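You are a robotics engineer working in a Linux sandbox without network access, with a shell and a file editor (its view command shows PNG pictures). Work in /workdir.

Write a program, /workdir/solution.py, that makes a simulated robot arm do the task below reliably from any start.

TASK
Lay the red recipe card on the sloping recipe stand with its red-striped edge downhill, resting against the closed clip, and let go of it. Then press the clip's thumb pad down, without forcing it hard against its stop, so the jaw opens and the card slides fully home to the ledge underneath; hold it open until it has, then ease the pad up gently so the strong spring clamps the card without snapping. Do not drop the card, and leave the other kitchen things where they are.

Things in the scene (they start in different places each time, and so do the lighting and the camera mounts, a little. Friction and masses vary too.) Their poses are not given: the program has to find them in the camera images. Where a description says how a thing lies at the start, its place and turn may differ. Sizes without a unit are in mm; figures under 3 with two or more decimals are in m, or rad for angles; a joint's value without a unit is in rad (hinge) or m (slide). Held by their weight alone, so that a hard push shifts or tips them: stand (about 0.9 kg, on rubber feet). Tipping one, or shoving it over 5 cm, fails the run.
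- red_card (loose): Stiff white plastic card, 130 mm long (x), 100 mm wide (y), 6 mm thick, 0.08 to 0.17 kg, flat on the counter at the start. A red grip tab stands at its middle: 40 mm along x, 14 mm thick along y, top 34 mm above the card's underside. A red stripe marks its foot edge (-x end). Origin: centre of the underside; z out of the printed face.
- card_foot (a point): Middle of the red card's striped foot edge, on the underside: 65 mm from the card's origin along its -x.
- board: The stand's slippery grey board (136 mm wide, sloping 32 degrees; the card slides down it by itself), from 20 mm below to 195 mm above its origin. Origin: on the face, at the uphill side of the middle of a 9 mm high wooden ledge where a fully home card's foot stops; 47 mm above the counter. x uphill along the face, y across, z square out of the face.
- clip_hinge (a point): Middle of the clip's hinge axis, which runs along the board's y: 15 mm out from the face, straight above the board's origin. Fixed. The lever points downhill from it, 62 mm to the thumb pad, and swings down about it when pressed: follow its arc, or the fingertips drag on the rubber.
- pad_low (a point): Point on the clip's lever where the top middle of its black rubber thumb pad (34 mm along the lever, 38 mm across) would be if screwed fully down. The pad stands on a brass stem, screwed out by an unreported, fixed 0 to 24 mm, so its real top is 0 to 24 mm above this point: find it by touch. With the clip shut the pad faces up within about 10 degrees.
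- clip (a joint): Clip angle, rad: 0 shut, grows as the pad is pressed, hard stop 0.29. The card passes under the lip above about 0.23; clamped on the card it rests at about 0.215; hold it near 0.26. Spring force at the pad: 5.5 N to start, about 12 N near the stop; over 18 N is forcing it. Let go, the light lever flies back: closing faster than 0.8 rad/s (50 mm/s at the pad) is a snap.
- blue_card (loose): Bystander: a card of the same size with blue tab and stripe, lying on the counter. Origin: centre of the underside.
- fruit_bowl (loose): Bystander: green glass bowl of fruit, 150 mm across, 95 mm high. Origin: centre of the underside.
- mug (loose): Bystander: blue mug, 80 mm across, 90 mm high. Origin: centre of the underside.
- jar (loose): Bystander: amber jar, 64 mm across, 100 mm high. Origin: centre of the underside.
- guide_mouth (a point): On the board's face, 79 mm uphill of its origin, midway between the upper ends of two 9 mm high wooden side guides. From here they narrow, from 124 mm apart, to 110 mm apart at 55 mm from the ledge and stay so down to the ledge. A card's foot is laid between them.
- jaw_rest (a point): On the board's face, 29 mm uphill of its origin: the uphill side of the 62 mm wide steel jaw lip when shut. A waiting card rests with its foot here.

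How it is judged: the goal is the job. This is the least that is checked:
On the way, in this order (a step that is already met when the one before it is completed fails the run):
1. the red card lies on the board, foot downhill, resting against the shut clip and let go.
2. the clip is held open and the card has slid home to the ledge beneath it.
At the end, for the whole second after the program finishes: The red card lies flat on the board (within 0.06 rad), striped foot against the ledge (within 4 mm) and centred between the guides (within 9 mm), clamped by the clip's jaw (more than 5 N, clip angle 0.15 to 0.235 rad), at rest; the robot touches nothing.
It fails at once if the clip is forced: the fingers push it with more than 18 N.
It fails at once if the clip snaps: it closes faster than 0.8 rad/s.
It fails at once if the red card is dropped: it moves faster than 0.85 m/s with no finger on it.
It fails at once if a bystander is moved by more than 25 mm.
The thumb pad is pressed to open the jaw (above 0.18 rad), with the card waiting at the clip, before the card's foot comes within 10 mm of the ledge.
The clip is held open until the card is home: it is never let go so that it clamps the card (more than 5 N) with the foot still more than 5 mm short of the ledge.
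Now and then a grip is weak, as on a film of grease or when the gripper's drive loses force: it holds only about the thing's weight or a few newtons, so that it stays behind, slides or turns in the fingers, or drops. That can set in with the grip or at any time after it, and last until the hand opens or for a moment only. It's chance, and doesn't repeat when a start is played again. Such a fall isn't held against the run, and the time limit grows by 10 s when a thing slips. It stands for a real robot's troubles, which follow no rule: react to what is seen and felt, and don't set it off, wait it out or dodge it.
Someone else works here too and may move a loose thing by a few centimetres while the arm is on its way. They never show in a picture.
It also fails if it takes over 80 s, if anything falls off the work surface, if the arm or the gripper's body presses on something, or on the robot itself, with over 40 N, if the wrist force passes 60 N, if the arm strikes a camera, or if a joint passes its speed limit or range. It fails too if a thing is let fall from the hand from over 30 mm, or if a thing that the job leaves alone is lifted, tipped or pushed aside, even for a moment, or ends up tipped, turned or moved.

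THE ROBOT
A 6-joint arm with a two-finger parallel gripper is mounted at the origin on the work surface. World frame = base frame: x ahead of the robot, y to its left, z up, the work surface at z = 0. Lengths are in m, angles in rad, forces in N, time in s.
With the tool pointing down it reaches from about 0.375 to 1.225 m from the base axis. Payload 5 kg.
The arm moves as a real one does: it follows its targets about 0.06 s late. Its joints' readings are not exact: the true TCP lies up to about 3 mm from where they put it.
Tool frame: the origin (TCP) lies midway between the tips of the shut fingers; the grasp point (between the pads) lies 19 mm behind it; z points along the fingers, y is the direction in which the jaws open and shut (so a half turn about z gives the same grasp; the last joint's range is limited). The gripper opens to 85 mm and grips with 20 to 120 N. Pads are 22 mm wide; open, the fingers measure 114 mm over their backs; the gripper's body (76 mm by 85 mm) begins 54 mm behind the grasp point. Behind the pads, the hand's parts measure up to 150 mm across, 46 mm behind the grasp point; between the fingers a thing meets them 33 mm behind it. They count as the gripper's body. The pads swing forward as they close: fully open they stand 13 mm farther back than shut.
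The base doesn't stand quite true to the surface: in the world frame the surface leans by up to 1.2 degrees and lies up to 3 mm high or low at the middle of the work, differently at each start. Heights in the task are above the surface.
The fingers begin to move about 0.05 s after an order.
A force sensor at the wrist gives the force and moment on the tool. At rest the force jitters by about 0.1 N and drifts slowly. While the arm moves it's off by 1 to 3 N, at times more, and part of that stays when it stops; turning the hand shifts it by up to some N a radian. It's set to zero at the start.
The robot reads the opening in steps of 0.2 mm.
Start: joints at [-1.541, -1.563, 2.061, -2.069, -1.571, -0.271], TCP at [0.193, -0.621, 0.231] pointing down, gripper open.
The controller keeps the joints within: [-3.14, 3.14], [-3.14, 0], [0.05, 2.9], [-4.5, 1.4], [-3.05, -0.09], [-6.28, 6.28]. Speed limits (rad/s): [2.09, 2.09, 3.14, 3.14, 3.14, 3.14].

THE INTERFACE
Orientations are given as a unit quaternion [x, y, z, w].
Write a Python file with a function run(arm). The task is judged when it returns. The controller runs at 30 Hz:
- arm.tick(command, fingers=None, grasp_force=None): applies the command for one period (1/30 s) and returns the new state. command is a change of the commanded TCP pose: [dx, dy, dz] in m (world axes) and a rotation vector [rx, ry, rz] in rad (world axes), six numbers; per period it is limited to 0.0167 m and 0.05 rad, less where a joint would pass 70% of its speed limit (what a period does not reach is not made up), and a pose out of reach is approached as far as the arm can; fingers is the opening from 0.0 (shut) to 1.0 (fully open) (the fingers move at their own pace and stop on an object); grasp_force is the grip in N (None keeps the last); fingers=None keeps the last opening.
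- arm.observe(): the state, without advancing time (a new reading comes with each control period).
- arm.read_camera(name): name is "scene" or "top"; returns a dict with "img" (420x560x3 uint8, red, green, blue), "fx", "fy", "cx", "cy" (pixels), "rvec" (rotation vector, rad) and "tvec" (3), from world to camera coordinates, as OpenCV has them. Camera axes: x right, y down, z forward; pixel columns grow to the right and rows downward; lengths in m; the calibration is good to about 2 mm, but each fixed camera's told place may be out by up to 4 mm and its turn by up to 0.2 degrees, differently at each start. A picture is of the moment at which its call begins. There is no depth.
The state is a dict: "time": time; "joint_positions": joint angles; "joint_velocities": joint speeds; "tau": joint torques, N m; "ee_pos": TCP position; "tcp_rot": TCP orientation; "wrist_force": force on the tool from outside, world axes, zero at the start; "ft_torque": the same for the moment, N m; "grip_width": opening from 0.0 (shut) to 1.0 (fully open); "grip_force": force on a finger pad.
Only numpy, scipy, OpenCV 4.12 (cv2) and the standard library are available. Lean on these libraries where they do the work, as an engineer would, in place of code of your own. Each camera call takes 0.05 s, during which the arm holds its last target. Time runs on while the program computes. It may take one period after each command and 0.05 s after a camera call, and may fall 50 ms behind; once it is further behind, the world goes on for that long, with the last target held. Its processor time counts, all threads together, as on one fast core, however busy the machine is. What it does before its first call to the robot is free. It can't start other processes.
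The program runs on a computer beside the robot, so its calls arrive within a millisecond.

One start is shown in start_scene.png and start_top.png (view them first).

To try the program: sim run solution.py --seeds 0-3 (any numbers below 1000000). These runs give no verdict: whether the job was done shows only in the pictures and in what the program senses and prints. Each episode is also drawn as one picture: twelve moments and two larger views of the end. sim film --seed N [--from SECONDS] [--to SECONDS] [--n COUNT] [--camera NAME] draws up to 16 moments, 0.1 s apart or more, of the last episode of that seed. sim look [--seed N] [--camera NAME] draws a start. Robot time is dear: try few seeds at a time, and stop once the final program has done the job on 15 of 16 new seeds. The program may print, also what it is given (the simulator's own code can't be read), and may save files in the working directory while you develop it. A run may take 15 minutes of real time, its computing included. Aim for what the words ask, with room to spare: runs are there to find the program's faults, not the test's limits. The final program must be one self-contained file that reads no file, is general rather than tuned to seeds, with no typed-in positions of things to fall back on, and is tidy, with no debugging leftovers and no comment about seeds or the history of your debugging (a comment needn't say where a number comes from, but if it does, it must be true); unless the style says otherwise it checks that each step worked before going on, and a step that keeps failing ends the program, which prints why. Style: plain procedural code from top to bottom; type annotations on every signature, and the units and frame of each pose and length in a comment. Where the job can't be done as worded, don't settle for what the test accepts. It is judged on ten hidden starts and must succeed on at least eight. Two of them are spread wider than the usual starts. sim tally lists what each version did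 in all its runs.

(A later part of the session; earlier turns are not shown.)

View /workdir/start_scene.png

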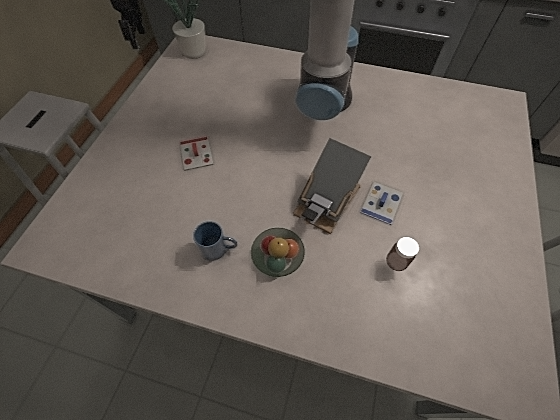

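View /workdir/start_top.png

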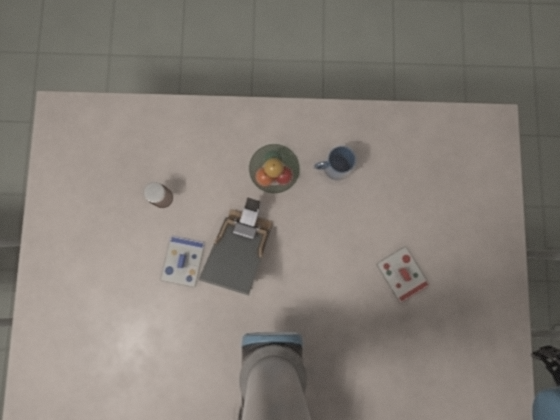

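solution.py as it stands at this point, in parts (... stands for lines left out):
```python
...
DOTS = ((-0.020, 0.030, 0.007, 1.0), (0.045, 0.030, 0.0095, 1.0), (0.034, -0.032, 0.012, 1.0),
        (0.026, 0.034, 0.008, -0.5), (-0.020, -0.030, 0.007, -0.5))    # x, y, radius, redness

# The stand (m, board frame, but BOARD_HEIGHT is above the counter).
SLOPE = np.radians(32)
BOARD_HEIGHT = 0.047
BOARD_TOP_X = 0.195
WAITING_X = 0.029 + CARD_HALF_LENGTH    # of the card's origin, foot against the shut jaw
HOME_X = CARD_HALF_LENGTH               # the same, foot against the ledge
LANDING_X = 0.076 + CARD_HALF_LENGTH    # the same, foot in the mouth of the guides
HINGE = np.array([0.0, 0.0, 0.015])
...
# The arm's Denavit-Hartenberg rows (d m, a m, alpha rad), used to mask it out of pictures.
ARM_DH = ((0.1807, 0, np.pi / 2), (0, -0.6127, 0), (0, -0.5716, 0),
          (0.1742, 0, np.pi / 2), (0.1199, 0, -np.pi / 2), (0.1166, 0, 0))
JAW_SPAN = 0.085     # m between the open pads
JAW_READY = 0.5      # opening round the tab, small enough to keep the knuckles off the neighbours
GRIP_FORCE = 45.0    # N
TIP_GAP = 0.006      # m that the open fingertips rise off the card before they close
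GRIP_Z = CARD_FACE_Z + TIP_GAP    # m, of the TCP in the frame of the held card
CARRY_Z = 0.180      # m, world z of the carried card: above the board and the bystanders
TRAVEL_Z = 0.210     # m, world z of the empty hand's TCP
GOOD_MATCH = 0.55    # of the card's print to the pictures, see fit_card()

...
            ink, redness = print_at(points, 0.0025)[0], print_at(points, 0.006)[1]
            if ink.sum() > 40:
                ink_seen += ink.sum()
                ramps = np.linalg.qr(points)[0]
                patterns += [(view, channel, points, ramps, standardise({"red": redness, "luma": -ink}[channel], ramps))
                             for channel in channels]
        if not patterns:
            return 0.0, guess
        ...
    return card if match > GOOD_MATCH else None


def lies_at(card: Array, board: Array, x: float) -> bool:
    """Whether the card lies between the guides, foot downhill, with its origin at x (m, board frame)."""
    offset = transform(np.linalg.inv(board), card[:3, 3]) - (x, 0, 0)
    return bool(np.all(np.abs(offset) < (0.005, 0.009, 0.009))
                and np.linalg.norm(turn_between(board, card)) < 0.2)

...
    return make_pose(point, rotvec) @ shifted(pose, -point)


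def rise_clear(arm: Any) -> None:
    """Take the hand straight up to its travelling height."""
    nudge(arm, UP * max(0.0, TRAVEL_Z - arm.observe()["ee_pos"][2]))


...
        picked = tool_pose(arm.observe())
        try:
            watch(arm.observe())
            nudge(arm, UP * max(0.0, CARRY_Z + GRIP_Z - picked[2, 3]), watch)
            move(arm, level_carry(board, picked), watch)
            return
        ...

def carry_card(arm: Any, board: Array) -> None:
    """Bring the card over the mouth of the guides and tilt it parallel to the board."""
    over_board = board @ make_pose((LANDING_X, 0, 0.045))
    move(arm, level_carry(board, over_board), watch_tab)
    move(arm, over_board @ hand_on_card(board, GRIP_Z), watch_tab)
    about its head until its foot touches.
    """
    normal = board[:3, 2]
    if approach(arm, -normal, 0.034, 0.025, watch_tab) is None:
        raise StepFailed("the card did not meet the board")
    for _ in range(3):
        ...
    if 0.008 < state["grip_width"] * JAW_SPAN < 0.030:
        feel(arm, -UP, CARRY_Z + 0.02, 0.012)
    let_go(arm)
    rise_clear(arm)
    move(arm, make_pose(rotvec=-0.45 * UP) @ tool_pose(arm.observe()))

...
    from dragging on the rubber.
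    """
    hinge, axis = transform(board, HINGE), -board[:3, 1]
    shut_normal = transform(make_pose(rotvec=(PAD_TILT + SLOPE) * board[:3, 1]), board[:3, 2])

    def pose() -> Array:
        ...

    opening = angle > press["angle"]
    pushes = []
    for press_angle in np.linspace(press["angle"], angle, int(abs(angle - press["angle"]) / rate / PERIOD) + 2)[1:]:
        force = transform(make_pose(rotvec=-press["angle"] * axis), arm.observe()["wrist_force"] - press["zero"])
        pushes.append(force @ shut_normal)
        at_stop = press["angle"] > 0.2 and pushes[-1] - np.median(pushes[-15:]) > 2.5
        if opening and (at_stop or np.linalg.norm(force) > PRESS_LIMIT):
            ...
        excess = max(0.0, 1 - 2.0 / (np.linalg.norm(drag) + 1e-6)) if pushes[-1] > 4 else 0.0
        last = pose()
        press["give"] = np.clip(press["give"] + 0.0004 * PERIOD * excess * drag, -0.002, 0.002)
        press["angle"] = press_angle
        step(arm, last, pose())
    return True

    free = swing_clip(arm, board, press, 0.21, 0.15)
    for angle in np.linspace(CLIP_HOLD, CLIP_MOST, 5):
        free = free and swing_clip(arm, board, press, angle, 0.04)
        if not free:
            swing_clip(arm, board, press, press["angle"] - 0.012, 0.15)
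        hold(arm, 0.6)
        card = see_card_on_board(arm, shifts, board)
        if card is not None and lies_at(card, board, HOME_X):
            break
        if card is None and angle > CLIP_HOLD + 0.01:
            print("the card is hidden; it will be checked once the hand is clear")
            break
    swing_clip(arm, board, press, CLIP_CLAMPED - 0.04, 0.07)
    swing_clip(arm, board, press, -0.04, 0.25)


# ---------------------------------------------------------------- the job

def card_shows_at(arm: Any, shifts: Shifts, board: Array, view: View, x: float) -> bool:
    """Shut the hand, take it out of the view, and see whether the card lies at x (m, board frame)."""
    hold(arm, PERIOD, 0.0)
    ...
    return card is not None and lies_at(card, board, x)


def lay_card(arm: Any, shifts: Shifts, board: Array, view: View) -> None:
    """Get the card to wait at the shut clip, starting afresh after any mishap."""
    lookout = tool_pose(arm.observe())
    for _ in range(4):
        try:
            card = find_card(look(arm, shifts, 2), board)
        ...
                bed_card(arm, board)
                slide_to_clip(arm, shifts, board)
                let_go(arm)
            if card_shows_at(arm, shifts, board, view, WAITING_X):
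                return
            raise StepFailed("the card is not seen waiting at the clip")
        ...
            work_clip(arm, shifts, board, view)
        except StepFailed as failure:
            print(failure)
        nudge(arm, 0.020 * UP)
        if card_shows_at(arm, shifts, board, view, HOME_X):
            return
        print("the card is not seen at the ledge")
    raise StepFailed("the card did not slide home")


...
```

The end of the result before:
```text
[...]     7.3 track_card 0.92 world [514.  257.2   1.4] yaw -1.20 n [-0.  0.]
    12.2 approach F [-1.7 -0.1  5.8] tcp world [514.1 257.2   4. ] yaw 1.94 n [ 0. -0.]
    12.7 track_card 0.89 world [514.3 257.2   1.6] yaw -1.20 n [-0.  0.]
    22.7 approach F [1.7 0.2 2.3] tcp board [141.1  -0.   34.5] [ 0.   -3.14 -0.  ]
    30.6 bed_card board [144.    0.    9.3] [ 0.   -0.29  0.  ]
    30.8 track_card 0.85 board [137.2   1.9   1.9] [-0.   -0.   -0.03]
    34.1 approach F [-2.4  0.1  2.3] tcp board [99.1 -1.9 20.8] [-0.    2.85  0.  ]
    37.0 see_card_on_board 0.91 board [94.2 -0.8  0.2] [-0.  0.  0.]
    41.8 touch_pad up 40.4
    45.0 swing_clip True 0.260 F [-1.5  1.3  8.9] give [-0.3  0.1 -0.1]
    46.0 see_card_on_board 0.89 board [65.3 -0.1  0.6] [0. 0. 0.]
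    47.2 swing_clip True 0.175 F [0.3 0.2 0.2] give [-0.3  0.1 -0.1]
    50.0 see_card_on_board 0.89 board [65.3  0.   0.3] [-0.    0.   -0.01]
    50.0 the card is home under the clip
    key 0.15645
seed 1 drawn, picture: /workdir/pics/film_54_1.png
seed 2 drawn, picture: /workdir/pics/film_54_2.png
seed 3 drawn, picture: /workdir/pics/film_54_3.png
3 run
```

```bash
cd /workdir; cat > t5.py <<'E'
import pickle,glob,sys
from solution import *
np.set_printoptions(precision=1,suppress=True,linewidth=200)
for f in sorted(glob.glob('data/r0.?????.pkl')):
    S,C,I=pickle.load(open(f,'rb'))
    t=np.array([s['time'] for s in S]);z=np.array([s['ee_pos'][2] for s in S]);F=np.array([s['wrist_force'] for s in S]);w=np.array([s['grip_width'] for s in S])*85;g=np.array([s['grip_force'] for s in S])
    k0=np.where(w>1)[0][-1];k=k0+np.argmin(z[k0:]);R=lambda i:np.linalg.norm(turn_between(tool_pose(S[i]),tool_pose(S[k])))
    a=k0+np.where(z[k0:k]<z[k]+.03)[0][0];vz=np.diff(z)/np.diff(t)
    fr=np.array([R(i) for i in range(k,k+100)]);Fz=F[k:k+100,2];lo=np.median(Fz[(fr>.08)&(fr<.12)]);hi=Fz[0]
    e=k+np.where(fr>.26)[0][0] if (fr>.26).any() else k+99
    drop=[fr[np.where(Fz<lo+q*(hi-lo))[0][0]] for q in(.75,.2)]
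    hd=(w>11)&(w<15);hd=hd&np.roll(hd,3)&np.roll(hd,-3)
    print(f,'max up mm/s touch %.0f release %.0f'%(vz[a:k].max()*1e3,vz[k:e].max()*1e3),'hold above clamp',np.round(drop,3).tolist(),'weak',t[hd&(g<35)][[0,-1]] if (hd&(g<35)).any() else '',g[hd].min().round(1))
E
python3 t5.py
```

```text
data/r0.10266.pkl max up mm/s touch 12 release 15 hold above clamp [0.034, 0.05] weak  43.9
data/r0.11329.pkl max up mm/s touch 12 release 15 hold above clamp [0.048, 0.063] weak  43.9
data/r0.11871.pkl max up mm/s touch 11 release 14 hold above clamp [0.031, 0.049] weak [26.1 26.2] 33.5
data/r0.14776.pkl max up mm/s touch 12 release 14 hold above clamp [0.04, 0.056] weak [30.3 30.9] 8.7
data/r0.15071.pkl max up mm/s touch 11 release 15 hold above clamp [0.038, 0.054] weak  43.8
data/r0.15645.pkl max up mm/s touch 12 release 15 hold above clamp [0.031, 0.045] weak  43.7
data/r0.16428.pkl max up mm/s touch 12 release 15 hold above clamp [0.041, 0.054] weak  43.8
data/r0.17109.pkl max up mm/s touch 12 release 15 hold above clamp [0.036, 0.05] weak [13.7 13.9] 3.6
```

```bash
cd /workdir; python3 - <<'E'
s=open('solution.py').read()
def rep(a,b):
    global s
    assert s.count(a)==1,a
    s=s.replace(a,b)
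rep("(LANDING_X, 0, 0.045)","(LANDING_X, 0, BOARD_GAP)")
rep("approach(arm, -normal, 0.034, 0.025, watch_tab)","approach(arm, -normal, BOARD_GAP - 0.011, 0.025, watch_tab)")
rep("TRAVEL_Z = 0.210 ","BOARD_GAP = 0.052    # m off the board's face, from where the card is felt down\nTRAVEL_Z = 0.210 ")
rep('''        free = free and swing_clip(arm, board, press, angle, 0.04)
        if not free:
            swing_clip(arm, board, press, press["angle"] - 0.012, 0.15)
''','''        if free and not swing_clip(arm, board, press, angle, 0.04):
            free = False    # at the stop: come off it and go no further
            swing_clip(arm, board, press, press["angle"] - 0.012, 0.15)
''')
rep('''    swing_clip(arm, board, press, CLIP_CLAMPED - 0.04, 0.07)
''','''    swing_clip(arm, board, press, min(press["angle"], CLIP_CLAMPED - 0.04), 0.07)
''')
rep('''            print("the card is hidden; it will be checked once the hand is clear")
            break
''','''            print("the card is hidden; it will be checked once the hand is clear")
            break
    else:
        print("the card has not slid home although the clip is as far open as it goes")
''')
i=s.index("def card_shows_at(");j=s.index("def lay_card(")
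s=s[:i]+'''def inspect_card(arm: Any, shifts: Shifts, board: Array, view: View) -> Optional[Array]:
    """Shut the hand and take it out of the view; the card's pose if it shows on the board."""
    hold(arm, PERIOD, 0.0)
    move(arm, over_pad(board, view, PAD_UP[1] + 0.060, 0.060))
    return see_card_on_board(arm, shifts, board)


'''+s[j:]
rep("if card_shows_at(arm, shifts, board, view, WAITING_X):","if lies_at(inspect_card(arm, shifts, board, view), board, WAITING_X):")
rep('''        nudge(arm, 0.020 * UP)
        if card_shows_at(arm, shifts, board, view, HOME_X):
            return
        print("the card is not seen at the ledge")
''','''        rise_to(arm, transform(board, HINGE)[2] + PAD_UP[1] + 0.022)
        card = inspect_card(arm, shifts, board, view)
        if lies_at(card, board, HOME_X):
            return
        if not lies_at(card, board, WAITING_X):
            raise StepFailed("the card is seen neither at the ledge nor waiting at the clip")
''')
rep('''def rise_clear(arm: Any) -> None:
    """Take the hand straight up to its travelling height."""
    nudge(arm, UP * max(0.0, TRAVEL_Z - arm.observe()["ee_pos"][2]))''','''def rise_to(arm: Any, height: float, watch: Optional[Watch] = None) -> None:
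    """Take the TCP straight up to a height (m, world z), unless it is higher already."""
    nudge(arm, UP * max(0.0, height - arm.observe()["ee_pos"][2]), watch)''')
rep("rise_clear(arm)","rise_to(arm, TRAVEL_Z)")
rep("nudge(arm, UP * max(0.0, CARRY_Z + GRIP_Z - picked[2, 3]), watch)","rise_to(arm, CARRY_Z + GRIP_Z, watch)")
rep("def lies_at(card: Array,","def lies_at(card: Optional[Array],")
rep('''    offset = transform(np.linalg.inv(board), card[:3, 3]) - (x, 0, 0)
''','''    if card is None:
        return False
    offset = transform(np.linalg.inv(board), card[:3, 3]) - (x, 0, 0)
''')
rep("if card is not None and lies_at(card, board, HOME_X):","if lies_at(card, board, HOME_X):")
rep('''    for press_angle in np.linspace(press["angle"], angle, int(abs(angle - press["angle"]) / rate / PERIOD) + 2)[1:]:
        force = transform(make_pose(rotvec=-press["angle"] * axis), arm.observe()["wrist_force"] - press["zero"])
''','''    periods = int(abs(angle - press["angle"]) / rate / PERIOD) + 1
    for next_angle in np.linspace(press["angle"], angle, periods + 1)[1:]:
        felt = arm.observe()["wrist_force"] - press["zero"]
        force = Rotation.from_rotvec(-press["angle"] * axis).apply(felt)    # as if the clip were shut
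''')
rep('= press_angle','= next_angle')
rep("transform(make_pose(rotvec=(PAD_TILT + SLOPE) * board[:3, 1]), board[:3, 2])","board[:3, :3] @ (np.sin(SLOPE + PAD_TILT), 0, np.cos(SLOPE + PAD_TILT))")
rep('''                patterns += [(view, channel, points, ramps, standardise({"red": redness, "luma": -ink}[channel], ramps))
                             for channel in channels]''','''                model = {"red": redness, "luma": -ink}
                patterns += [(view, channel, points, ramps, standardise(model[channel], ramps))
                             for channel in channels]''')
rep('''ramps = np.linalg.qr(points)[0]''','''ramps = np.linalg.qr(points)[0]    # spans x, y and a constant''')
rep("HOME_X = CARD_HALF_LENGTH               # the same","HOME_X = CARD_HALF_LENGTH               # the same")
rep("BOARD_HEIGHT = 0.047\n","BOARD_HEIGHT = 0.047\n")
rep("# The stand (m, board frame, but BOARD_HEIGHT is above the counter).","# The stand (m, board frame, but BOARD_HEIGHT is above the counter; rad).")
rep("JAW_SPAN = 0.085 ","\n# The hand and how it is used.\nJAW_SPAN = 0.085 ")
rep("    lookout = tool_pose(arm.observe())\n","    lookout = tool_pose(arm.observe())    # from here the arm hides none of the work\n")
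open('solution.py','w').write(s)
E
cat solution.py; awk 'length>115' solution.py
```

```bash
cd /workdir; cat solution.py log.py > dev.py; sim run dev.py --seeds 200-205 | grep -v "track_card\|approach"
```

```text
"""Lay the red recipe card on the stand and clamp it under the clip.

Lengths are in m, angles in rad, forces in N, times in s.  A pose is a 4x4 matrix that
takes points from a thing's own frame to the world frame unless its comment says otherwise.
  card frame:  origin at the centre of the underside, -x to the foot, z out of the print.
  board frame: origin on the face at the ledge, x uphill, y across, z out of the face.
  tool frame:  origin at the TCP, z along the fingers, y along the jaws' travel.
"""
from typing import Any, Callable, Optional

import cv2
import numpy as np
from numpy.typing import ArrayLike
from scipy.ndimage import map_coordinates
from scipy.optimize import least_squares
from scipy.signal import find_peaks
from scipy.spatial.transform import Rotation

Array = np.ndarray
View = dict[str, Any]       # one camera's calibration and pictures, see look()
Shifts = dict[str, Array]   # per camera, the correction to its told calibration (pixels)
Watch = Callable[[dict], None]    # looks at a state and raises StepFailed if something is wrong

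CAMERAS = ("scene", "top")
PERIOD = 1 / 30
UP = np.array([0.0, 0.0, 1.0])

# The card (m, card frame).
CARD_HALF_LENGTH = 0.065
CARD_FACE_Z = 0.006
TAB_BOX = ((-0.020, 0.020), (-0.007, 0.007), (0.006, 0.034))
STRIPE = (-0.056, 0.006, 0.0475)    # x of its middle, half size along x and along y
DOTS = ((-0.020, 0.030, 0.007, 1.0), (0.045, 0.030, 0.0095, 1.0), (0.034, -0.032, 0.012, 1.0),
        (0.026, 0.034, 0.008, -0.5), (-0.020, -0.030, 0.007, -0.5))    # x, y, radius, redness

# The stand (m, board frame, but BOARD_HEIGHT is above the counter; rad).
SLOPE = np.radians(32)
BOARD_HEIGHT = 0.047
BOARD_TOP_X = 0.195
WAITING_X = 0.029 + CARD_HALF_LENGTH    # of the card's origin, foot against the shut jaw
HOME_X = CARD_HALF_LENGTH               # the same, foot against the ledge
LANDING_X = 0.076 + CARD_HALF_LENGTH    # the same, foot in the mouth of the guides
HINGE = np.array([0.0, 0.0, 0.015])
CLIP_BOX = ((-0.010, 0.029), (-0.033, 0.033), (0.0, 0.022))
# Lines that show on the stand: the two ends, the direction across, and whether the line is
# a wooden rail (a bright ridge) or the board's rim (a step in brightness).
STAND_LINES = [((BOARD_TOP_X, -0.055, 0), (BOARD_TOP_X, 0.055, 0), (1, 0, 0), False)] + [
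    line for s in (-1, 1) for line in (
        ((0.095, s * 0.068, 0), (0.140, s * 0.068, 0), (0, s, 0), False),
        ((0.140, s * 0.068, 0), (0.185, s * 0.068, 0), (0, s, 0), False),
        ((0.006, s * 0.058, 0.009), (0.028, s * 0.058, 0.009), (0, s, 0), True),
        ((0.028, s * 0.058, 0.009), (0.050, s * 0.058, 0.009), (0, s, 0), True),
        ((-0.003, s * 0.043, 0.009), (-0.003, s * 0.053, 0.009), (1, 0, 0), True))]
# Top of the thumb pad from the hinge with the clip shut: level distance, range of heights (m).
PAD_OUT = 0.056
PAD_UP = (0.029, 0.053)
PAD_TILT = np.radians(10)    # of the shut pad's top, towards the hinge
CLIP_HOLD = 0.26             # clip angles (rad), counted from the first touch of the pad
CLIP_MOST = 0.29
CLIP_CLAMPED = 0.215
PRESS_LIMIT = 14.0           # N

# The arm's Denavit-Hartenberg rows (d m, a m, alpha rad), used to mask it out of pictures.
ARM_DH = ((0.1807, 0, np.pi / 2), (0, -0.6127, 0), (0, -0.5716, 0),
          (0.1742, 0, np.pi / 2), (0.1199, 0, -np.pi / 2), (0.1166, 0, 0))

# The hand and how it is used.
JAW_SPAN = 0.085     # m between the open pads
JAW_READY = 0.5      # opening round the tab, small enough to keep the knuckles off the neighbours
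GRIP_FORCE = 45.0    # N
TIP_GAP = 0.006      # m that the open fingertips rise off the card before they close
GRIP_Z = CARD_FACE_Z + TIP_GAP    # m, of the TCP in the frame of the held card
CARRY_Z = 0.180      # m, world z of the carried card: above the board and the bystanders
BOARD_GAP = 0.052    # m off the board's face, from where the card is felt down
TRAVEL_Z = 0.210     # m, world z of the empty hand's TCP
GOOD_MATCH = 0.55    # of the card's print to the pictures, see fit_card()


class StepFailed(Exception):
    """A step did not work; the message says why."""


class WeakGrip(StepFailed):
    """The tab is still between the fingers, but they have lost their force."""


# ---------------------------------------------------------------- geometry

def make_pose(position: ArrayLike = (0, 0, 0), rotvec: ArrayLike = (0, 0, 0)) -> Array:
    """Pose from a position (m) and a rotation vector (rad), both in the parent frame."""
    pose = np.eye(4)
    pose[:3, :3] = Rotation.from_rotvec(rotvec).as_matrix()
    pose[:3, 3] = position
    return pose


def transform(pose: Array, points: ArrayLike) -> Array:
    """Points (m) taken from the pose's own frame to its parent frame."""
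    return np.asarray(points) @ pose[:3, :3].T + pose[:3, 3]


def turn_between(start: Array, end: Array) -> Array:
    """Rotation vector (rad, world axes) from one pose to another."""
    return Rotation.from_matrix(end[:3, :3] @ start[:3, :3].T).as_rotvec()


def shifted(pose: Array, offset: ArrayLike) -> Array:
    """The pose moved by an offset (m, world axes)."""
    return make_pose(offset) @ pose


def yaw_of(pose: Array) -> float:
    """Heading of the pose's x axis (rad, world frame)."""
    return float(np.arctan2(pose[1, 0], pose[0, 0]))


def wrap(angle: float) -> float:
    """The same angle between -pi and pi (rad)."""
    return (angle + np.pi) % (2 * np.pi) - np.pi


def box_corners(box: ArrayLike) -> Array:
    """The eight corners of a box given as its x, y and z ranges (m, any frame)."""
    return np.stack(np.meshgrid(*box), -1).reshape(-1, 3)


def tool_pose(state: dict) -> Array:
    """The tool's pose as the joints report it."""
    return make_pose(state["ee_pos"], Rotation.from_quat(state["tcp_rot"]).as_rotvec())


# ---------------------------------------------------------------- pictures

def project(view: View, points: Array) -> Array:
    """Pixels (column, row) of points (m, world frame)."""
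    seen = transform(view["from_world"], points)
    return seen[..., :2] / seen[..., 2:] * view["focal"] + view["centre"]


def back_project(view: View, pixels: Array, height: float) -> Array:
    """Points (m, world frame) at a given world z (m) that show at these pixels."""
    camera = np.linalg.inv(view["from_world"])
    rays = np.c_[(pixels - view["centre"]) / view["focal"], np.ones(len(pixels))] @ camera[:3, :3].T
    return camera[:3, 3] + rays * ((height - camera[2, 3]) / rays[:, 2:])


def sample(image: Array, pixels: Array, order: int = 1) -> Array:
    """Values of a one-channel image at pixels (column, row)."""
    return map_coordinates(image, np.moveaxis(pixels[..., ::-1], -1, 0), order=order, mode="nearest")


def paint_hull(mask: Array, view: View, points: Array) -> None:
    """Mark in the mask what the hull of these points (m, world frame) covers."""
    hull = cv2.convexHull(np.round(project(view, points)).astype(np.int32))
    cv2.fillConvexPoly(mask, hull, 1)


def robot_mask(view: View, state: dict) -> Array:
    """Image that is 1 where the hand, the wrist or the forearm is."""
    mask = np.zeros(view["luma"].shape, np.uint8)
    gap = state["grip_width"] * JAW_SPAN / 2
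    for box in (((-0.014, 0.014), (-gap - 0.018, gap + 0.018), (-0.045, 0.0)),
                ((-0.021, 0.021), (-0.066 - gap / 4, 0.066 + gap / 4), (-0.110, -0.045)),
                ((-0.040, 0.040), (-0.044, 0.044), (-0.180, -0.073))):    # m, tool frame
        paint_hull(mask, view, transform(tool_pose(state), box_corners(box)))
    frames = [make_pose(rotvec=(0, 0, np.pi))]
    for angle, (d, a, alpha) in zip(state["joint_positions"], ARM_DH):
        frames.append(frames[-1] @ make_pose((0, 0, d), (0, 0, angle)) @ make_pose((a, 0, 0), (alpha, 0, 0)))
    chain = [transform(frames[2], (0, 0, 0.039)), transform(frames[3], (0, 0, 0.039))]
    chain += [frame[:3, 3] for frame in frames[4:]]
    angles = np.linspace(0, 2 * np.pi, 16, endpoint=False)
    ring = 0.050 * np.c_[np.cos(angles), np.sin(angles)] @ view["from_world"][:2, :3]
    for first, last in zip(chain, chain[1:]):
        paint_hull(mask, view, np.r_[first + ring, last + ring])
    return mask


def look(arm: Any, shifts: Shifts, frames: int = 1) -> list[View]:
    """Both cameras' views, each the mean of some frames, with the arm standing still."""
    views = []
    for name in CAMERAS:
        shots = [arm.read_camera(name) for _ in range(frames)]
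        shot = shots[0]
        rgb = np.mean([s["img"] for s in shots], 0, dtype=np.float32)
        red, green, blue = cv2.split(rgb)
        luma = cv2.cvtColor(rgb, cv2.COLOR_RGB2GRAY)
        level = cv2.GaussianBlur(luma, (0, 0), 2.0) + 20
        view = {"name": name, "from_world": make_pose(shot["tvec"], shot["rvec"]),
                "focal": np.array([shot["fx"], shot["fy"]]),
                "centre": np.array([shot["cx"], shot["cy"]]) + shifts.get(name, 0.0),
                "luma": cv2.GaussianBlur(luma, (0, 0), 0.6),
                "red": cv2.GaussianBlur(red - green, (0, 0), 0.8) / level,
                "wood": cv2.GaussianBlur(np.minimum(red - green, green - blue), (0, 0), 0.8) / level}
        view["robot"] = robot_mask(view, arm.observe())
        views.append(view)
    return views


def best_fit(fits: list[tuple[float, Array]]) -> tuple[float, Array]:
    """The (match, pose) with the highest match."""
    return max(fits, key=lambda fit: fit[0])


# ---------------------------------------------------------------- finding the stand

def board_pose(x: float, y: float, yaw: float) -> Array:
    """Pose of the board for a stand at x, y (m, world frame) whose uphill heading is yaw (rad)."""
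    return make_pose((x, y, BOARD_HEIGHT), (0, 0, yaw)) @ make_pose(rotvec=(0, -SLOPE, 0))


def stand_likeness(view: View, board: Array, offsets: Array) -> Array:
    """How much the view looks like the stand, for a board pose moved by each offset (m, world axes).

    It asks for two wooden rails on a plain dark board that ends in a darker pad.
    """
    def seen(channel: str, points: ArrayLike) -> Array:    # points in m, board frame
        return sample(view[channel], project(view, transform(board, points) + offsets[:, None]), 0)

    middle = seen("wood", [(x, y, 0) for x in (0.05, 0.09) for y in (-0.03, 0.03)]).mean(1)
    rails = np.minimum(*(seen("wood", [(x, y, 0.009) for x in (0.0, 0.02, 0.04, 0.06)]).mean(1)
                         for y in (-0.058, 0.058)))
    rim = np.array([(x, s, 0) for x in (0.10, 0.14, 0.18) for s in (-1, 1)])
    inside = np.log(10 + seen("luma", np.r_[rim * (1, 0.055, 0), [(0.180, y, 0) for y in (-0.04, 0, 0.04)]]))
    outside = np.log(10 + seen("luma", np.r_[rim * (1, 0.081, 0), [(0.215, y, 0) for y in (-0.04, 0, 0.04)]]))
    pad = np.log(10 + seen("luma", [(-0.028, 0, 0.080)]))[:, 0]
    return (8 * np.minimum(rails - middle, 0.08) + np.clip(outside - inside, -0.3, 0.3).mean(1)
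            - 2 * inside.std(1) + 0.5 * np.clip(inside.mean(1) - pad, -0.5, 0.5))


def search_stand(views: list[View]) -> Array:
    """Rough board pose, from trying every heading round the wood-coloured spots within reach."""
    top = views[CAMERAS.index("top")]
    spots = back_project(top, np.argwhere(top["wood"] > np.median(top["wood"]) + 0.04)[:, ::-1], BOARD_HEIGHT)
    spots = spots[np.abs(np.hypot(*spots.T[:2]) - 0.7) < 0.4]
    if not len(spots):
        raise StepFailed("no wood in the picture, so no stand")
    cells = np.unique(np.round(spots[:, :2] / 0.008), axis=0)
    around = np.argwhere(np.ones((13, 13))) - 6
    places = np.unique((cells[:, None] + around).reshape(-1, 2), axis=0) * 0.008
    offsets = np.c_[places, np.zeros(len(places))]
    fits = []
    for yaw in np.linspace(-np.pi, np.pi, 72, endpoint=False):
        pose = board_pose(0, 0, yaw)
        likeness = stand_likeness(top, pose, offsets)
        best = np.argsort(likeness)[-40:]
        both = likeness[best] + stand_likeness(views[CAMERAS.index("scene")], pose, offsets[best])
        fits.append((both.max(), shifted(pose, offsets[best[both.argmax()]])))
    return best_fit(fits)[1]


def measure_lines(view: View, board: Array, reach: float) -> tuple[Array, Array]:
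    """Pixels at which the stand's lines show within reach (m) of a guess, and their normals."""
    steps = np.arange(-reach - 0.004, reach + 0.004, 0.00025)    # m across the line
    found, normals = [], []
    for start, end, across, is_rail in STAND_LINES:
        strip = np.linspace(start, end, 14) + steps[:, None, None] * np.array(across)
        pixels = project(view, transform(board, strip))
        profile = sample(view["luma"], pixels).mean(1)
        if is_rail:
            response = 2 * profile[16:-16] - profile[:-32] - profile[32:]
            peak = response.argmax()
        else:    # the innermost clear step: beyond it lie the board's side and shadows
            response = np.abs(profile[22:-10] - profile[10:-22])
            peaks = find_peaks(response, height=0.5 * response.max())[0]
            peak = peaks[0] if len(peaks) else response.argmax()
        line = pixels[16 + peak]
        along = line[-1] - line[0]
        found.append(line.mean(0))
        normals.append(np.array([-along[1], along[0]]) / np.linalg.norm(along))
    return np.array(found), np.array(normals)


def find_stand(views: list[View]) -> tuple[Array, Shifts]:
    """The board's pose, and the shifts that make both cameras agree about it."""
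    rough = search_stand(views)
    middles = np.array([np.add(start, end) / 2 for start, end, _, _ in STAND_LINES])
    # Unknowns: offset (m) and turn (rad) in world axes, then each camera's shift (pixels).
    spread = np.array([0.1, 0.1, 0.003, 0.008, 0.008, 0.5] + [1.5] * 4)

    def posed(p: Array) -> Array:
        return make_pose(rough[:3, 3] + p[:3], p[3:6]) @ shifted(rough, -rough[:3, 3])

    def misfit(p: Array) -> Array:
        points = transform(posed(p), middles)
        gaps = [((project(view, points) + shift - found) * normals).sum(1) / 0.5
                for view, shift, (found, normals) in zip(views, p[6:].reshape(2, 2), lines)]
        # Spread over many small terms, the prior escapes the robust loss.
        return np.concatenate(gaps + [p / spread / 3] * 9)

    def corrected(p: Array) -> list[View]:
        return [{**view, "centre": view["centre"] + shift} for view, shift in zip(views, p[6:].reshape(2, 2))]

    p = np.zeros(10)
    for reach in (0.014, 0.010, 0.006, 0.004):
        lines = [measure_lines(view, posed(p), reach) for view in corrected(p)]
        p = least_squares(misfit, p, x_scale=spread, loss="soft_l1").x
    if min(stand_likeness(view, posed(p), np.zeros((1, 3)))[0] for view in corrected(p)) < 0.3:
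        raise StepFailed("nothing in the pictures looks like the stand")
    return posed(p), dict(zip(CAMERAS, p[6:].reshape(2, 2)))


# ---------------------------------------------------------------- finding the card

def print_at(points: Array, blur: float) -> tuple[Array, Array]:
    """Ink cover and redness of the card's print at points (m, card frame), blurred (m)."""
< truncated lines 306-506 >
...""
    start = arm.observe()["ee_pos"]
    if free > 0.002 and feel(arm, direction, free, 0.020, watch) is not None:
        nudge(arm, -0.0015 * direction, watch)
    gone = (arm.observe()["ee_pos"] - start) @ direction
    return feel(arm, direction, free + further - gone, 0.006, watch)


def turned_about(pose: Array, point: Array, rotvec: Array) -> Array:
    """The pose turned by a rotation vector (rad, world axes) about a point (m, world frame)."""
    return make_pose(point, rotvec) @ shifted(pose, -point)


def rise_to(arm: Any, height: float, watch: Optional[Watch] = None) -> None:
    """Take the TCP straight up to a height (m, world z), unless it is higher already."""
    nudge(arm, UP * max(0.0, height - arm.observe()["ee_pos"][2]), watch)


# ---------------------------------------------------------------- laying the card on the stand

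def watch_tab(state: dict) -> None:
    """Fail if the fingers have closed past the tab's thickness."""
    if state["grip_width"] * JAW_SPAN < 0.008:
        raise StepFailed("the card is not in the fingers")


def watch_grip(state: dict) -> None:
    """Fail if the tab is gone or the fingers no longer press on it."""
    watch_tab(state)
    if state["grip_force"] < 0.3 * GRIP_FORCE:
        raise WeakGrip("the grip is weak")


def hand_turn(board: Array) -> Array:
    """The tool's turn in the card or board frame: fingers down, last joint mid-range at the stand."""
    outward = board[:2, 0] @ board[:2, 3] > 0
    return make_pose(rotvec=(np.pi, 0, 0) if outward else (0, np.pi, 0))


def hand_on_card(board: Array, height: float) -> Array:
    """The tool's pose in the card frame, astride the tab at a height (m) above the underside."""
    return make_pose((0, 0, height)) @ hand_turn(board)


def reach_card(arm: Any, shifts: Shifts, board: Array, card: Array) -> Array:
    """Hover over the tab, following the card if it has been moved; returns the card's pose."""
    hover = hand_on_card(board, 0.055)
    hold(arm, PERIOD, JAW_READY)
    above = card @ hover
    move(arm, shifted(above, UP * max(0.0, TRAVEL_Z - above[2, 3])))
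    move(arm, above)
    for _ in range(3):
        seen = track_card(look(arm, shifts, 2), board, card)
        if seen is None:
            break
        moved = np.linalg.norm(seen[:3, 3] - card[:3, 3]) > 0.005
        card = seen
        move(arm, card @ hover)
        if not moved:
            break
    return card


def grip_tab(arm: Any, shifts: Shifts, board: Array, card: Array) -> None:
    """Feel for the card's face with the open fingertips, rise a little, and close on the tab."""
    def height() -> float:    # m, of the TCP in the card frame
        return transform(np.linalg.inv(card), arm.observe()["ee_pos"])[2]

    if approach(arm, -card[:3, 2], height() - 0.015, 0.025) is None:
        raise StepFailed("the fingertips did not find the card's face")
    if height() > 0.022:
        raise StepFailed("the hand came down on something other than the card's face")
    nudge(arm, TIP_GAP * card[:3, 2])
    seen = track_card(look(arm, shifts), board, card)
    if seen is not None and np.linalg.norm(seen[:3, 3] - card[:3, 3]) > 0.010:
        raise StepFailed("the card was moved from under the hand")
    state = hold(arm, 0.5, 0.0)[-1]
    watch_tab(state)
    if state["grip_width"] * JAW_SPAN > 0.018:
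        raise StepFailed("the fingers did not close flat on the tab")


def put_back(arm: Any, picked: Array) -> None:
    """Set the card down where it was gripped, at the tool pose picked, and open the fingers."""
    height = hold(arm, 0.2)[-1]["ee_pos"][2] - picked[2, 3]    # m
    if height > 0.003:
        move(arm, shifted(picked, UP * height), watch_tab)
        height = min(height, 0.025)    # the card may have sunk in the fingers by this much
        move(arm, shifted(picked, UP * height), watch_tab)
        approach(arm, -UP, height - 0.005, 0.010, watch_tab)
    hold(arm, 0.4, JAW_READY)


def level_carry(board: Array, pose: Array) -> Array:
    """Tool pose that carries the card level above a pose's origin, headed like the board."""
    return make_pose((*pose[:2, 3], CARRY_Z), (0, 0, yaw_of(board))) @ hand_on_card(board, GRIP_Z)


def pick_card(arm: Any, shifts: Shifts, board: Array, card: Array) -> None:
    """Lift the card and turn it to the board's heading; a weak grip is put back and taken afresh."""
    card = reach_card(arm, shifts, board, card)
    for watch in (watch_grip, watch_grip, watch_tab):
        grip_tab(arm, shifts, board, card)
        picked = tool_pose(arm.observe())
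        try:
            watch(arm.observe())
            rise_to(arm, CARRY_Z + GRIP_Z, watch)
            move(arm, level_carry(board, picked), watch)
            return
        except WeakGrip as failure:
            print(f"{failure}; gripping afresh")
            put_back(arm, picked)


def carry_card(arm: Any, board: Array) -> None:
    """Bring the card over the mouth of the guides and tilt it parallel to the board."""
    over_board = board @ make_pose((LANDING_X, 0, BOARD_GAP))
    move(arm, level_carry(board, over_board), watch_tab)
    move(arm, over_board @ hand_on_card(board, GRIP_Z), watch_tab)


def bed_card(arm: Any, board: Array) -> None:
    """Leave the card parallel to the board and just off it, however it sits in the fingers.

    After the first touch the card is rocked about its foot until its head touches, then
    about its head until its foot touches.
    """
    normal = board[:3, 2]
    if approach(arm, -normal, BOARD_GAP - 0.011, 0.025, watch_tab) is None:
        raise StepFailed("the card did not meet the board")
    for _ in range(3):
        before = tool_pose(arm.observe())
        for pivot_x, sense in ((-CARD_HALF_LENGTH, 1), (BOARD_TOP_X - LANDING_X, -1)):
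            nudge(arm, 0.0012 * normal, watch_tab)
            tool = tool_pose(arm.observe())
            pivot = transform(tool @ np.linalg.inv(hand_on_card(board, GRIP_Z)), (pivot_x, 0, 0))
            path = [turned_about(tool, pivot, sense * angle * board[:3, 1])
                    for angle in np.arange(0, 0.3, 0.07 * PERIOD)]
            follow(arm, path, 2.3, watch_tab)
        if np.linalg.norm(turn_between(before, tool_pose(arm.observe()))) < 0.1:
            break
    nudge(arm, 0.0015 * normal, watch_tab)


def slide_to_clip(arm: Any, shifts: Shifts, board: Array) -> None:
    """Centre the bedded card between the guides and take it downhill until it meets the jaw."""
    seen = track_card(look(arm, shifts, 2), board, board @ make_pose((LANDING_X, 0, 0.002)))
    x, y, _ = (LANDING_X, 0, 0) if seen is None else transform(np.linalg.inv(board), seen[:3, 3])
    if abs(y) > 0.015:
        raise StepFailed("the card is not in the mouth of the guides")
    nudge(arm, -y * board[:3, 1], watch_tab)
    uphill = board[:3, 0]
    goal = arm.observe()["ee_pos"] - (x - WAITING_X) * uphill    # m, world frame
    for _ in range(6):
        left = (arm.observe()["ee_pos"] - goal) @ uphill
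        force = approach(arm, -uphill, left - 0.005, 0.010, watch_tab)
        if force is None:
            return
        axis = np.abs(force @ board[:3, :3]).argmax()
        if axis == 0:
            return
        nudge(arm, 0.0015 * np.sign(force @ board[:3, axis]) * board[:3, axis], watch_tab)    # give way


def let_go(arm: Any) -> None:
    """Open the fingers and draw them back off the tab."""
    hold(arm, 0.2)
    tool = tool_pose(hold(arm, 0.5, JAW_READY)[-1])
    nudge(arm, -0.045 * tool[:3, 2])


def back_away(arm: Any) -> None:
    """After a mishap, put down the card if it is still held and swing the hand out of the pictures."""
    state = hold(arm, 0.3)[-1]
    if 0.008 < state["grip_width"] * JAW_SPAN < 0.030:
        feel(arm, -UP, CARRY_Z + 0.02, 0.012)
    let_go(arm)
    rise_to(arm, TRAVEL_Z)
    move(arm, make_pose(rotvec=-0.45 * UP) @ tool_pose(arm.observe()))


# ---------------------------------------------------------------- working the clip

def over_pad(board: Array, view: View, height: float, aside: float = 0.0) -> Array:
    """Tool pose at a height (m) above the hinge, over the thumb pad or a distance (m) aside of it.

    The hand leans sideways, out of this view's line of sight to the card.  It starts less
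    tilted than the pad, so that the fingertips' outer edge presses, where the spring is lightest.
    """
    level = board @ make_pose(HINGE, (0, SLOPE, 0))    # x level and uphill, z up
    camera = np.linalg.inv(view["from_world"] @ level)[:3, 3]    # m, level frame
    camera_side = np.copysign(1, camera[1])
    lean = np.clip(0.30 - 0.6 * np.arctan2(abs(camera[1]), -camera[0]), 0.08, 0.28)
    return (level @ make_pose((0.003 - PAD_OUT, camera_side * (0.005 - aside), height), (0, 0.4 * PAD_TILT, 0))
            @ make_pose(rotvec=(camera_side * lean, 0, 0)) @ hand_turn(board))


def touch_pad(arm: Any, board: Array, view: View) -> None:
    """Bring the shut fingertips down until they just touch the thumb pad."""
    move(arm, over_pad(board, view, PAD_UP[1] + 0.022))
    if feel(arm, -UP, PAD_UP[1] - PAD_UP[0] + 0.034, 0.014) is None:
        raise StepFailed("the fingertips did not find the thumb pad")
    nudge(arm, 0.0015 * UP)
    if feel(arm, -UP, 0.005, 0.003) is None:
        raise StepFailed("the thumb pad was not where it was first felt")


def swing_clip(arm: Any, board: Array, press: dict, angle: float, rate: float) -> bool:
    """Turn the hand with the lever to a clip angle (rad) at a rate (rad/s); False if the clip resists.

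    press holds the tool pose and the wrist force (N, world axes) at the first touch, the angle
    reached (rad), and the give (m, world axes with the clip shut) that keeps the fingertips
    from dragging on the rubber.
    """
    hinge, axis = transform(board, HINGE), -board[:3, 1]
    shut_normal = board[:3, :3] @ (np.sin(SLOPE + PAD_TILT), 0, np.cos(SLOPE + PAD_TILT))

    def pose() -> Array:
        return turned_about(shifted(press["touch"], press["give"]), hinge, press["angle"] * axis)

    opening = angle > press["angle"]
    pushes = []
    periods = int(abs(angle - press["angle"]) / rate / PERIOD) + 1
    for next_angle in np.linspace(press["angle"], angle, periods + 1)[1:]:
        felt = arm.observe()["wrist_force"] - press["zero"]
        force = Rotation.from_rotvec(-press["angle"] * axis).apply(felt)    # as if the clip were shut
        pushes.append(force @ shut_normal)
        at_stop = press["angle"] > 0.2 and pushes[-1] - np.median(pushes[-15:]) > 2.5
        if opening and (at_stop or np.linalg.norm(force) > PRESS_LIMIT):
            return False
        drag = force - pushes[-1] * shut_normal
        excess = max(0.0, 1 - 2.0 / (np.linalg.norm(drag) + 1e-6)) if pushes[-1] > 4 else 0.0
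        last = pose()
        press["give"] = np.clip(press["give"] + 0.0004 * PERIOD * excess * drag, -0.002, 0.002)
        press["angle"] = next_angle
        step(arm, last, pose())
    return True


def work_clip(arm: Any, shifts: Shifts, board: Array, view: View) -> None:
    """Press the pad, hold it until the card is seen at home, and ease it up again."""
    touch_pad(arm, board, view)
    nudge(arm, 0.001 * UP)
    zero = np.mean([state["wrist_force"] for state in hold(arm, 0.2)], 0)
    last = tool_pose(arm.observe())
    press = {"touch": shifted(last, -0.001 * UP), "zero": zero, "angle": 0.0, "give": np.zeros(3)}
    step(arm, last, press["touch"])

    free = swing_clip(arm, board, press, 0.21, 0.15)
    for angle in np.linspace(CLIP_HOLD, CLIP_MOST, 5):
        if free and not swing_clip(arm, board, press, angle, 0.04):
            free = False    # at the stop: come off it and go no further
            swing_clip(arm, board, press, press["angle"] - 0.012, 0.15)
        hold(arm, 0.6)
        card = see_card_on_board(arm, shifts, board)
        if lies_at(card, board, HOME_X):
            break
        if card is None and angle > CLIP_HOLD + 0.01:
            print("the card is hidden; it will be checked once the hand is clear")
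            break
    else:
        print("the card has not slid home although the clip is as far open as it goes")
    swing_clip(arm, board, press, min(press["angle"], CLIP_CLAMPED - 0.04), 0.07)
    swing_clip(arm, board, press, -0.04, 0.25)


# ---------------------------------------------------------------- the job

def inspect_card(arm: Any, shifts: Shifts, board: Array, view: View) -> Optional[Array]:
    """Shut the hand and take it out of the view; the card's pose if it shows on the board."""
    hold(arm, PERIOD, 0.0)
    move(arm, over_pad(board, view, PAD_UP[1] + 0.060, 0.060))
    return see_card_on_board(arm, shifts, board)


def lay_card(arm: Any, shifts: Shifts, board: Array, view: View) -> None:
    """Get the card to wait at the shut clip, starting afresh after any mishap."""
    lookout = tool_pose(arm.observe())    # from here the arm hides none of the work
    for _ in range(4):
        try:
            card = find_card(look(arm, shifts, 2), board)
        except StepFailed:
            move(arm, lookout)
            card = find_card(look(arm, shifts, 2), board)
        try:
            if lies_at(card, board, WAITING_X):
                move(arm, over_pad(board, view, TRAVEL_Z - BOARD_HEIGHT, 0.060))
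            else:
                pick_card(arm, shifts, board, card)
                carry_card(arm, board)
                bed_card(arm, board)
                slide_to_clip(arm, shifts, board)
                let_go(arm)
            if lies_at(inspect_card(arm, shifts, board, view), board, WAITING_X):
                return
            raise StepFailed("the card is not seen waiting at the clip")
        except StepFailed as failure:
            print(f"{failure}; looking again")
            back_away(arm)
    raise StepFailed("the card could not be laid against the clip")


def clamp_card(arm: Any, shifts: Shifts, board: Array, view: View) -> None:
    """Work the clip until the card is home under it, and leave the hand clear."""
    for _ in range(2):
        try:
            work_clip(arm, shifts, board, view)
        except StepFailed as failure:
            print(failure)
        rise_to(arm, transform(board, HINGE)[2] + PAD_UP[1] + 0.022)
        card = inspect_card(arm, shifts, board, view)
        if lies_at(card, board, HOME_X):
            return
        if not lies_at(card, board, WAITING_X):
            raise StepFailed("the card is seen neither at the ledge nor waiting at the clip")
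    raise StepFailed("the card did not slide home")


def run(arm: Any) -> None:
    """Do the job, or print why it could not be done."""
    try:
        views = look(arm, {}, 3)
        board, shifts = find_stand(views)
        front_view = views[CAMERAS.index("scene")]
        lay_card(arm, shifts, board, front_view)
        clamp_card(arm, shifts, board, front_view)
        print("the card is home under the clip")
    except StepFailed as failure:
        print(f"stopped: {failure}")
```

```text
seed 200: ran (44.14 s, 1.48 s of it while the program computed)
  peaks (forces smoothed over 0.04 s; joint_speed as a share of its limit): {'wrist_N': 10.07, 'joint_speed': 0.44}
  printed:
    0.6 find_stand [611. -19.  47.] yaw 166.8
    1.3 find_card 0.92 world [ 552.8 -245.2    2.8] yaw -1.56 n [-0. -0.]
    22.6 bed_card board [140.8   0.1   5.3] [ 0.    0.01 -0.  ]
    29.3 see_card_on_board 0.90 board [93.8 -0.2  0.9] [-0.  0.  0.]
    34.4 touch_pad up 35.7
    37.6 swing_clip True 0.260 F [-1.9  0.3 10.3] give [-1.2  0.4 -0.2]
    38.6 see_card_on_board 0.91 board [64.4 -0.1  1.3] [0.   0.   0.01]
    39.8 swing_clip True 0.175 F [-0.4  0.1  0.1] give [-1.2  0.4 -0.2]
    42.8 see_card_on_board 0.82 board [64.6  0.3  0.7] [-0.  0. -0.]
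    42.8 the card is home under the clip
    key 0.15398
seed 201: ran (58.5 s, 4.2 s of it while the program computed)
  peaks (forces smoothed over 0.04 s; joint_speed as a share of its limit): {'wrist_N': 16.57, 'joint_speed': 0.41}
  printed:
    1.1 find_stand [585. -25.  47.] yaw -176.4
    1.9 find_card 0.89 world [ 361.3 -369.4   -2.4] yaw -2.88 n [-0. -0.]
    21.9 bed_card board [140.9   0.2   1.3] [ 0.   -0.01 -0.  ]
    28.6 see_card_on_board 0.88 board [93.7 -0.5  1.7] [-0.    0.    0.01]
    33.5 touch_pad up 39.1
    35.0 swing_clip False 0.151 F [-6.5  0.5 14.3] give [-0.1  0.  -0. ]
    36.0 see_card_on_board 0.84 board [95.2 -0.4  1.4] [ 0.   -0.    0.01]
    37.0 see_card_on_board 0.86 board [95.2 -0.4  1.4] [-0.   -0.    0.01]
    38.0 see_card_on_board 0.82 board [95.2 -0.4  1.4] [ 0.   -0.    0.01]
    39.0 see_card_on_board 0.88 board [95.2 -0.2  1.4] [ 0.   -0.    0.01]
    40.0 see_card_on_board 0.84 board [95.2 -0.4  1.3] [-0.   -0.    0.01]
    40.0 the card has not slid home although the clip is as far open as it goes
    40.0 swing_clip True 0.151 F [-6.8  0.7 15.4] give [-0.2  0.  -0. ]
    42.9 see_card_on_board 0.88 board [93.6 -0.5  1.8] [-0.    0.    0.01]
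    47.6 touch_pad up 39.1
    49.2 swing_clip False 0.151 F [-6.9  1.3 14.1] give [-0.1  0.  -0. ]
    50.2 see_card_on_board 0.83 board [95.1 -0.4  1.3] [-0.   -0.    0.01]
    51.2 see_card_on_board 0.85 board [95.1 -0.4  1.3] [ 0.   -0.    0.01]
    52.2 see_card_on_board 0.82 board [95.1 -0.4  1.3] [-0.   -0.    0.01]
    53.2 see_card_on_board 0.88 board [95.1 -0.1  1.5] [ 0.   -0.    0.01]
    54.2 see_card_on_board 0.85 board [95.1 -0.4  1.4] [-0.   -0.    0.01]
    54.2 the card has not slid home although the clip is as far open as it goes
    54.3 swing_clip True 0.151 F [-6.9  0.9 14.7] give [-0.2  0.  -0. ]
    57.1 see_card_on_board 0.88 board [93.6 -0.5  1.8] [-0.   -0.    0.01]
    57.1 stopped: the card did not slide home
    key 0.13164
seed 202: ran (51.43 s, 1.49 s of it while the program computed)
  peaks (forces smoothed over 0.04 s; joint_speed as a share of its limit): {'wrist_N': 9.45, 'joint_speed': 0.48}
  printed:
    0.6 find_stand [494. -61.  46.] yaw -171.7
    1.4 find_card 0.93 world [492.7 286.4   1.8] yaw 2.25 n [ 0. -0.]
    12.7 the grip is weak; gripping afresh
    30.1 bed_card board [140.9  -0.    4.2] [ 0.   -0.01  0.  ]
    36.9 see_card_on_board 0.88 board [93.5 -0.3  2.1] [-0.    0.   -0.02]
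    41.6 touch_pad up 39.3
    44.9 swing_clip True 0.260 F [-1.5  0.6  9.5] give [-0.4  0.1 -0.1]
    45.9 see_card_on_board 0.84 board [64.3  0.5  2.3] [-0.   -0.   -0.01]
    47.1 swing_clip True 0.175 F [1.  0.2 0.2] give [-0.4  0.1 -0.1]
    50.0 see_card_on_board 0.91 board [64.2  0.3  2.5] [-0.   -0.   -0.01]
    50.0 the card is home under the clip
    key 0.11898
seed 203: ran (41.68 s, 1.95 s of it while the program computed)
  peaks (forces smoothed over 0.04 s; joint_speed as a share of its limit): {'wrist_N': 9.53, 'joint_speed': 0.43}; upsets: ['red_card was moved 23 mm at 4.0 s']
  printed:
    0.7 find_stand [615. -43.  47.] yaw 168.8
    1.5 find_card 0.86 world [ 549.  -283.7    5.9] yaw -2.67 n [-0. -0.]
    20.4 bed_card board [140.9   0.2   9.5] [ 0.   -0.02 -0.  ]
    27.1 see_card_on_board 0.91 board [92.9  0.2  2.3] [-0.    0.    0.01]
    31.9 touch_pad up 39.3
    35.2 swing_clip True 0.260 F [-2.1  0.6  9.3] give [-1.4  0.3 -0.3]
    36.2 see_card_on_board 0.89 board [63.9  0.   2.7] [ 0. -0.  0.]
    37.4 swing_clip True 0.175 F [-0.4 -0.2 -0.3] give [-1.4  0.3 -0.3]
    40.3 see_card_on_board 0.87 board [63.9  0.4  1.7] [-0.  0. -0.]
    40.3 the card is home under the clip
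    key 0.17845
seed 204: ran (40.06 s, 1.59 s of it while the program computed)
  peaks (forces smoothed over 0.04 s; joint_speed as a share of its limit): {'wrist_N': 10.3, 'joint_speed': 0.5}
  printed:
    0.7 find_stand [534. 122.  48.] yaw 168.8
    1.5 find_card 0.94 world [ 373.4 -216.1   -0.9] yaw -3.04 n [-0. -0.]
    19.9 bed_card board [140.9   0.1   4.1] [-0.   -0.01 -0.  ]
    26.3 see_card_on_board 0.92 board [94.2  1.   0.9] [ 0.   -0.    0.01]
    30.4 touch_pad up 49.6
    33.7 swing_clip True 0.260 F [-2.1  0.5  8.5] give [-1.3  0.2 -0.2]
    34.7 see_card_on_board 0.84 board [65.4  0.7  0.5] [-0.   -0.    0.01]
    35.9 swing_clip True 0.175 F [-0.2 -0.1 -0.3] give [-1.4  0.3 -0.3]
    38.7 see_card_on_board 0.93 board [65.   0.9  0.8] [ 0.   -0.    0.01]
    38.7 the card is home under the clip
    key 0.14682
seed 205: ran (43.24 s, 1.61 s of it while the program computed)
  peaks (forces smoothed over 0.04 s; joint_speed as a share of its limit): {'wrist_N': 8.53, 'joint_speed': 0.44}; upsets: ['red_card was moved 21 mm at 3.4 s']
  printed:
    0.7 find_stand [567.   7.  46.] yaw 167.3
    1.4 find_card 0.91 world [ 410.9 -441.2   -1. ] yaw -2.13 n [-0. -0.]
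    23.2 bed_card board [140.9   0.1   3.7] [-0.   -0.01 -0.  ]
    29.7 see_card_on_board 0.86 board [95.6 -0.3  1.4] [-0.  0.  0.]
    33.6 touch_pad up 52.0
    36.8 swing_clip True 0.260 F [-1.8  1.3  8.2] give [-0.8  0.3 -0.1]
    37.9 see_card_on_board 0.80 board [66.5 -0.1  1.2] [-0. -0.  0.]
    39.1 swing_clip True 0.175 F [ 0.5  0.1 -0.3] give [-0.8  0.3 -0.2]
    41.9 see_card_on_board 0.89 board [66.6 -0.2  1.7] [-0. -0. -0.]
    41.9 the card is home under the clip
    key 0.15353
seed 200 drawn, picture: /workdir/pics/film_60_200.png
seed 201 drawn, picture: /workdir/pics/film_60_201.png
seed 202 drawn, picture: /workdir/pics/film_60_202.png
seed 203 drawn, picture: /workdir/pics/film_60_203.png
seed 204 drawn, picture: /workdir/pics/film_60_204.png
seed 205 drawn, picture: /workdir/pics/film_60_205.png
6 run
```

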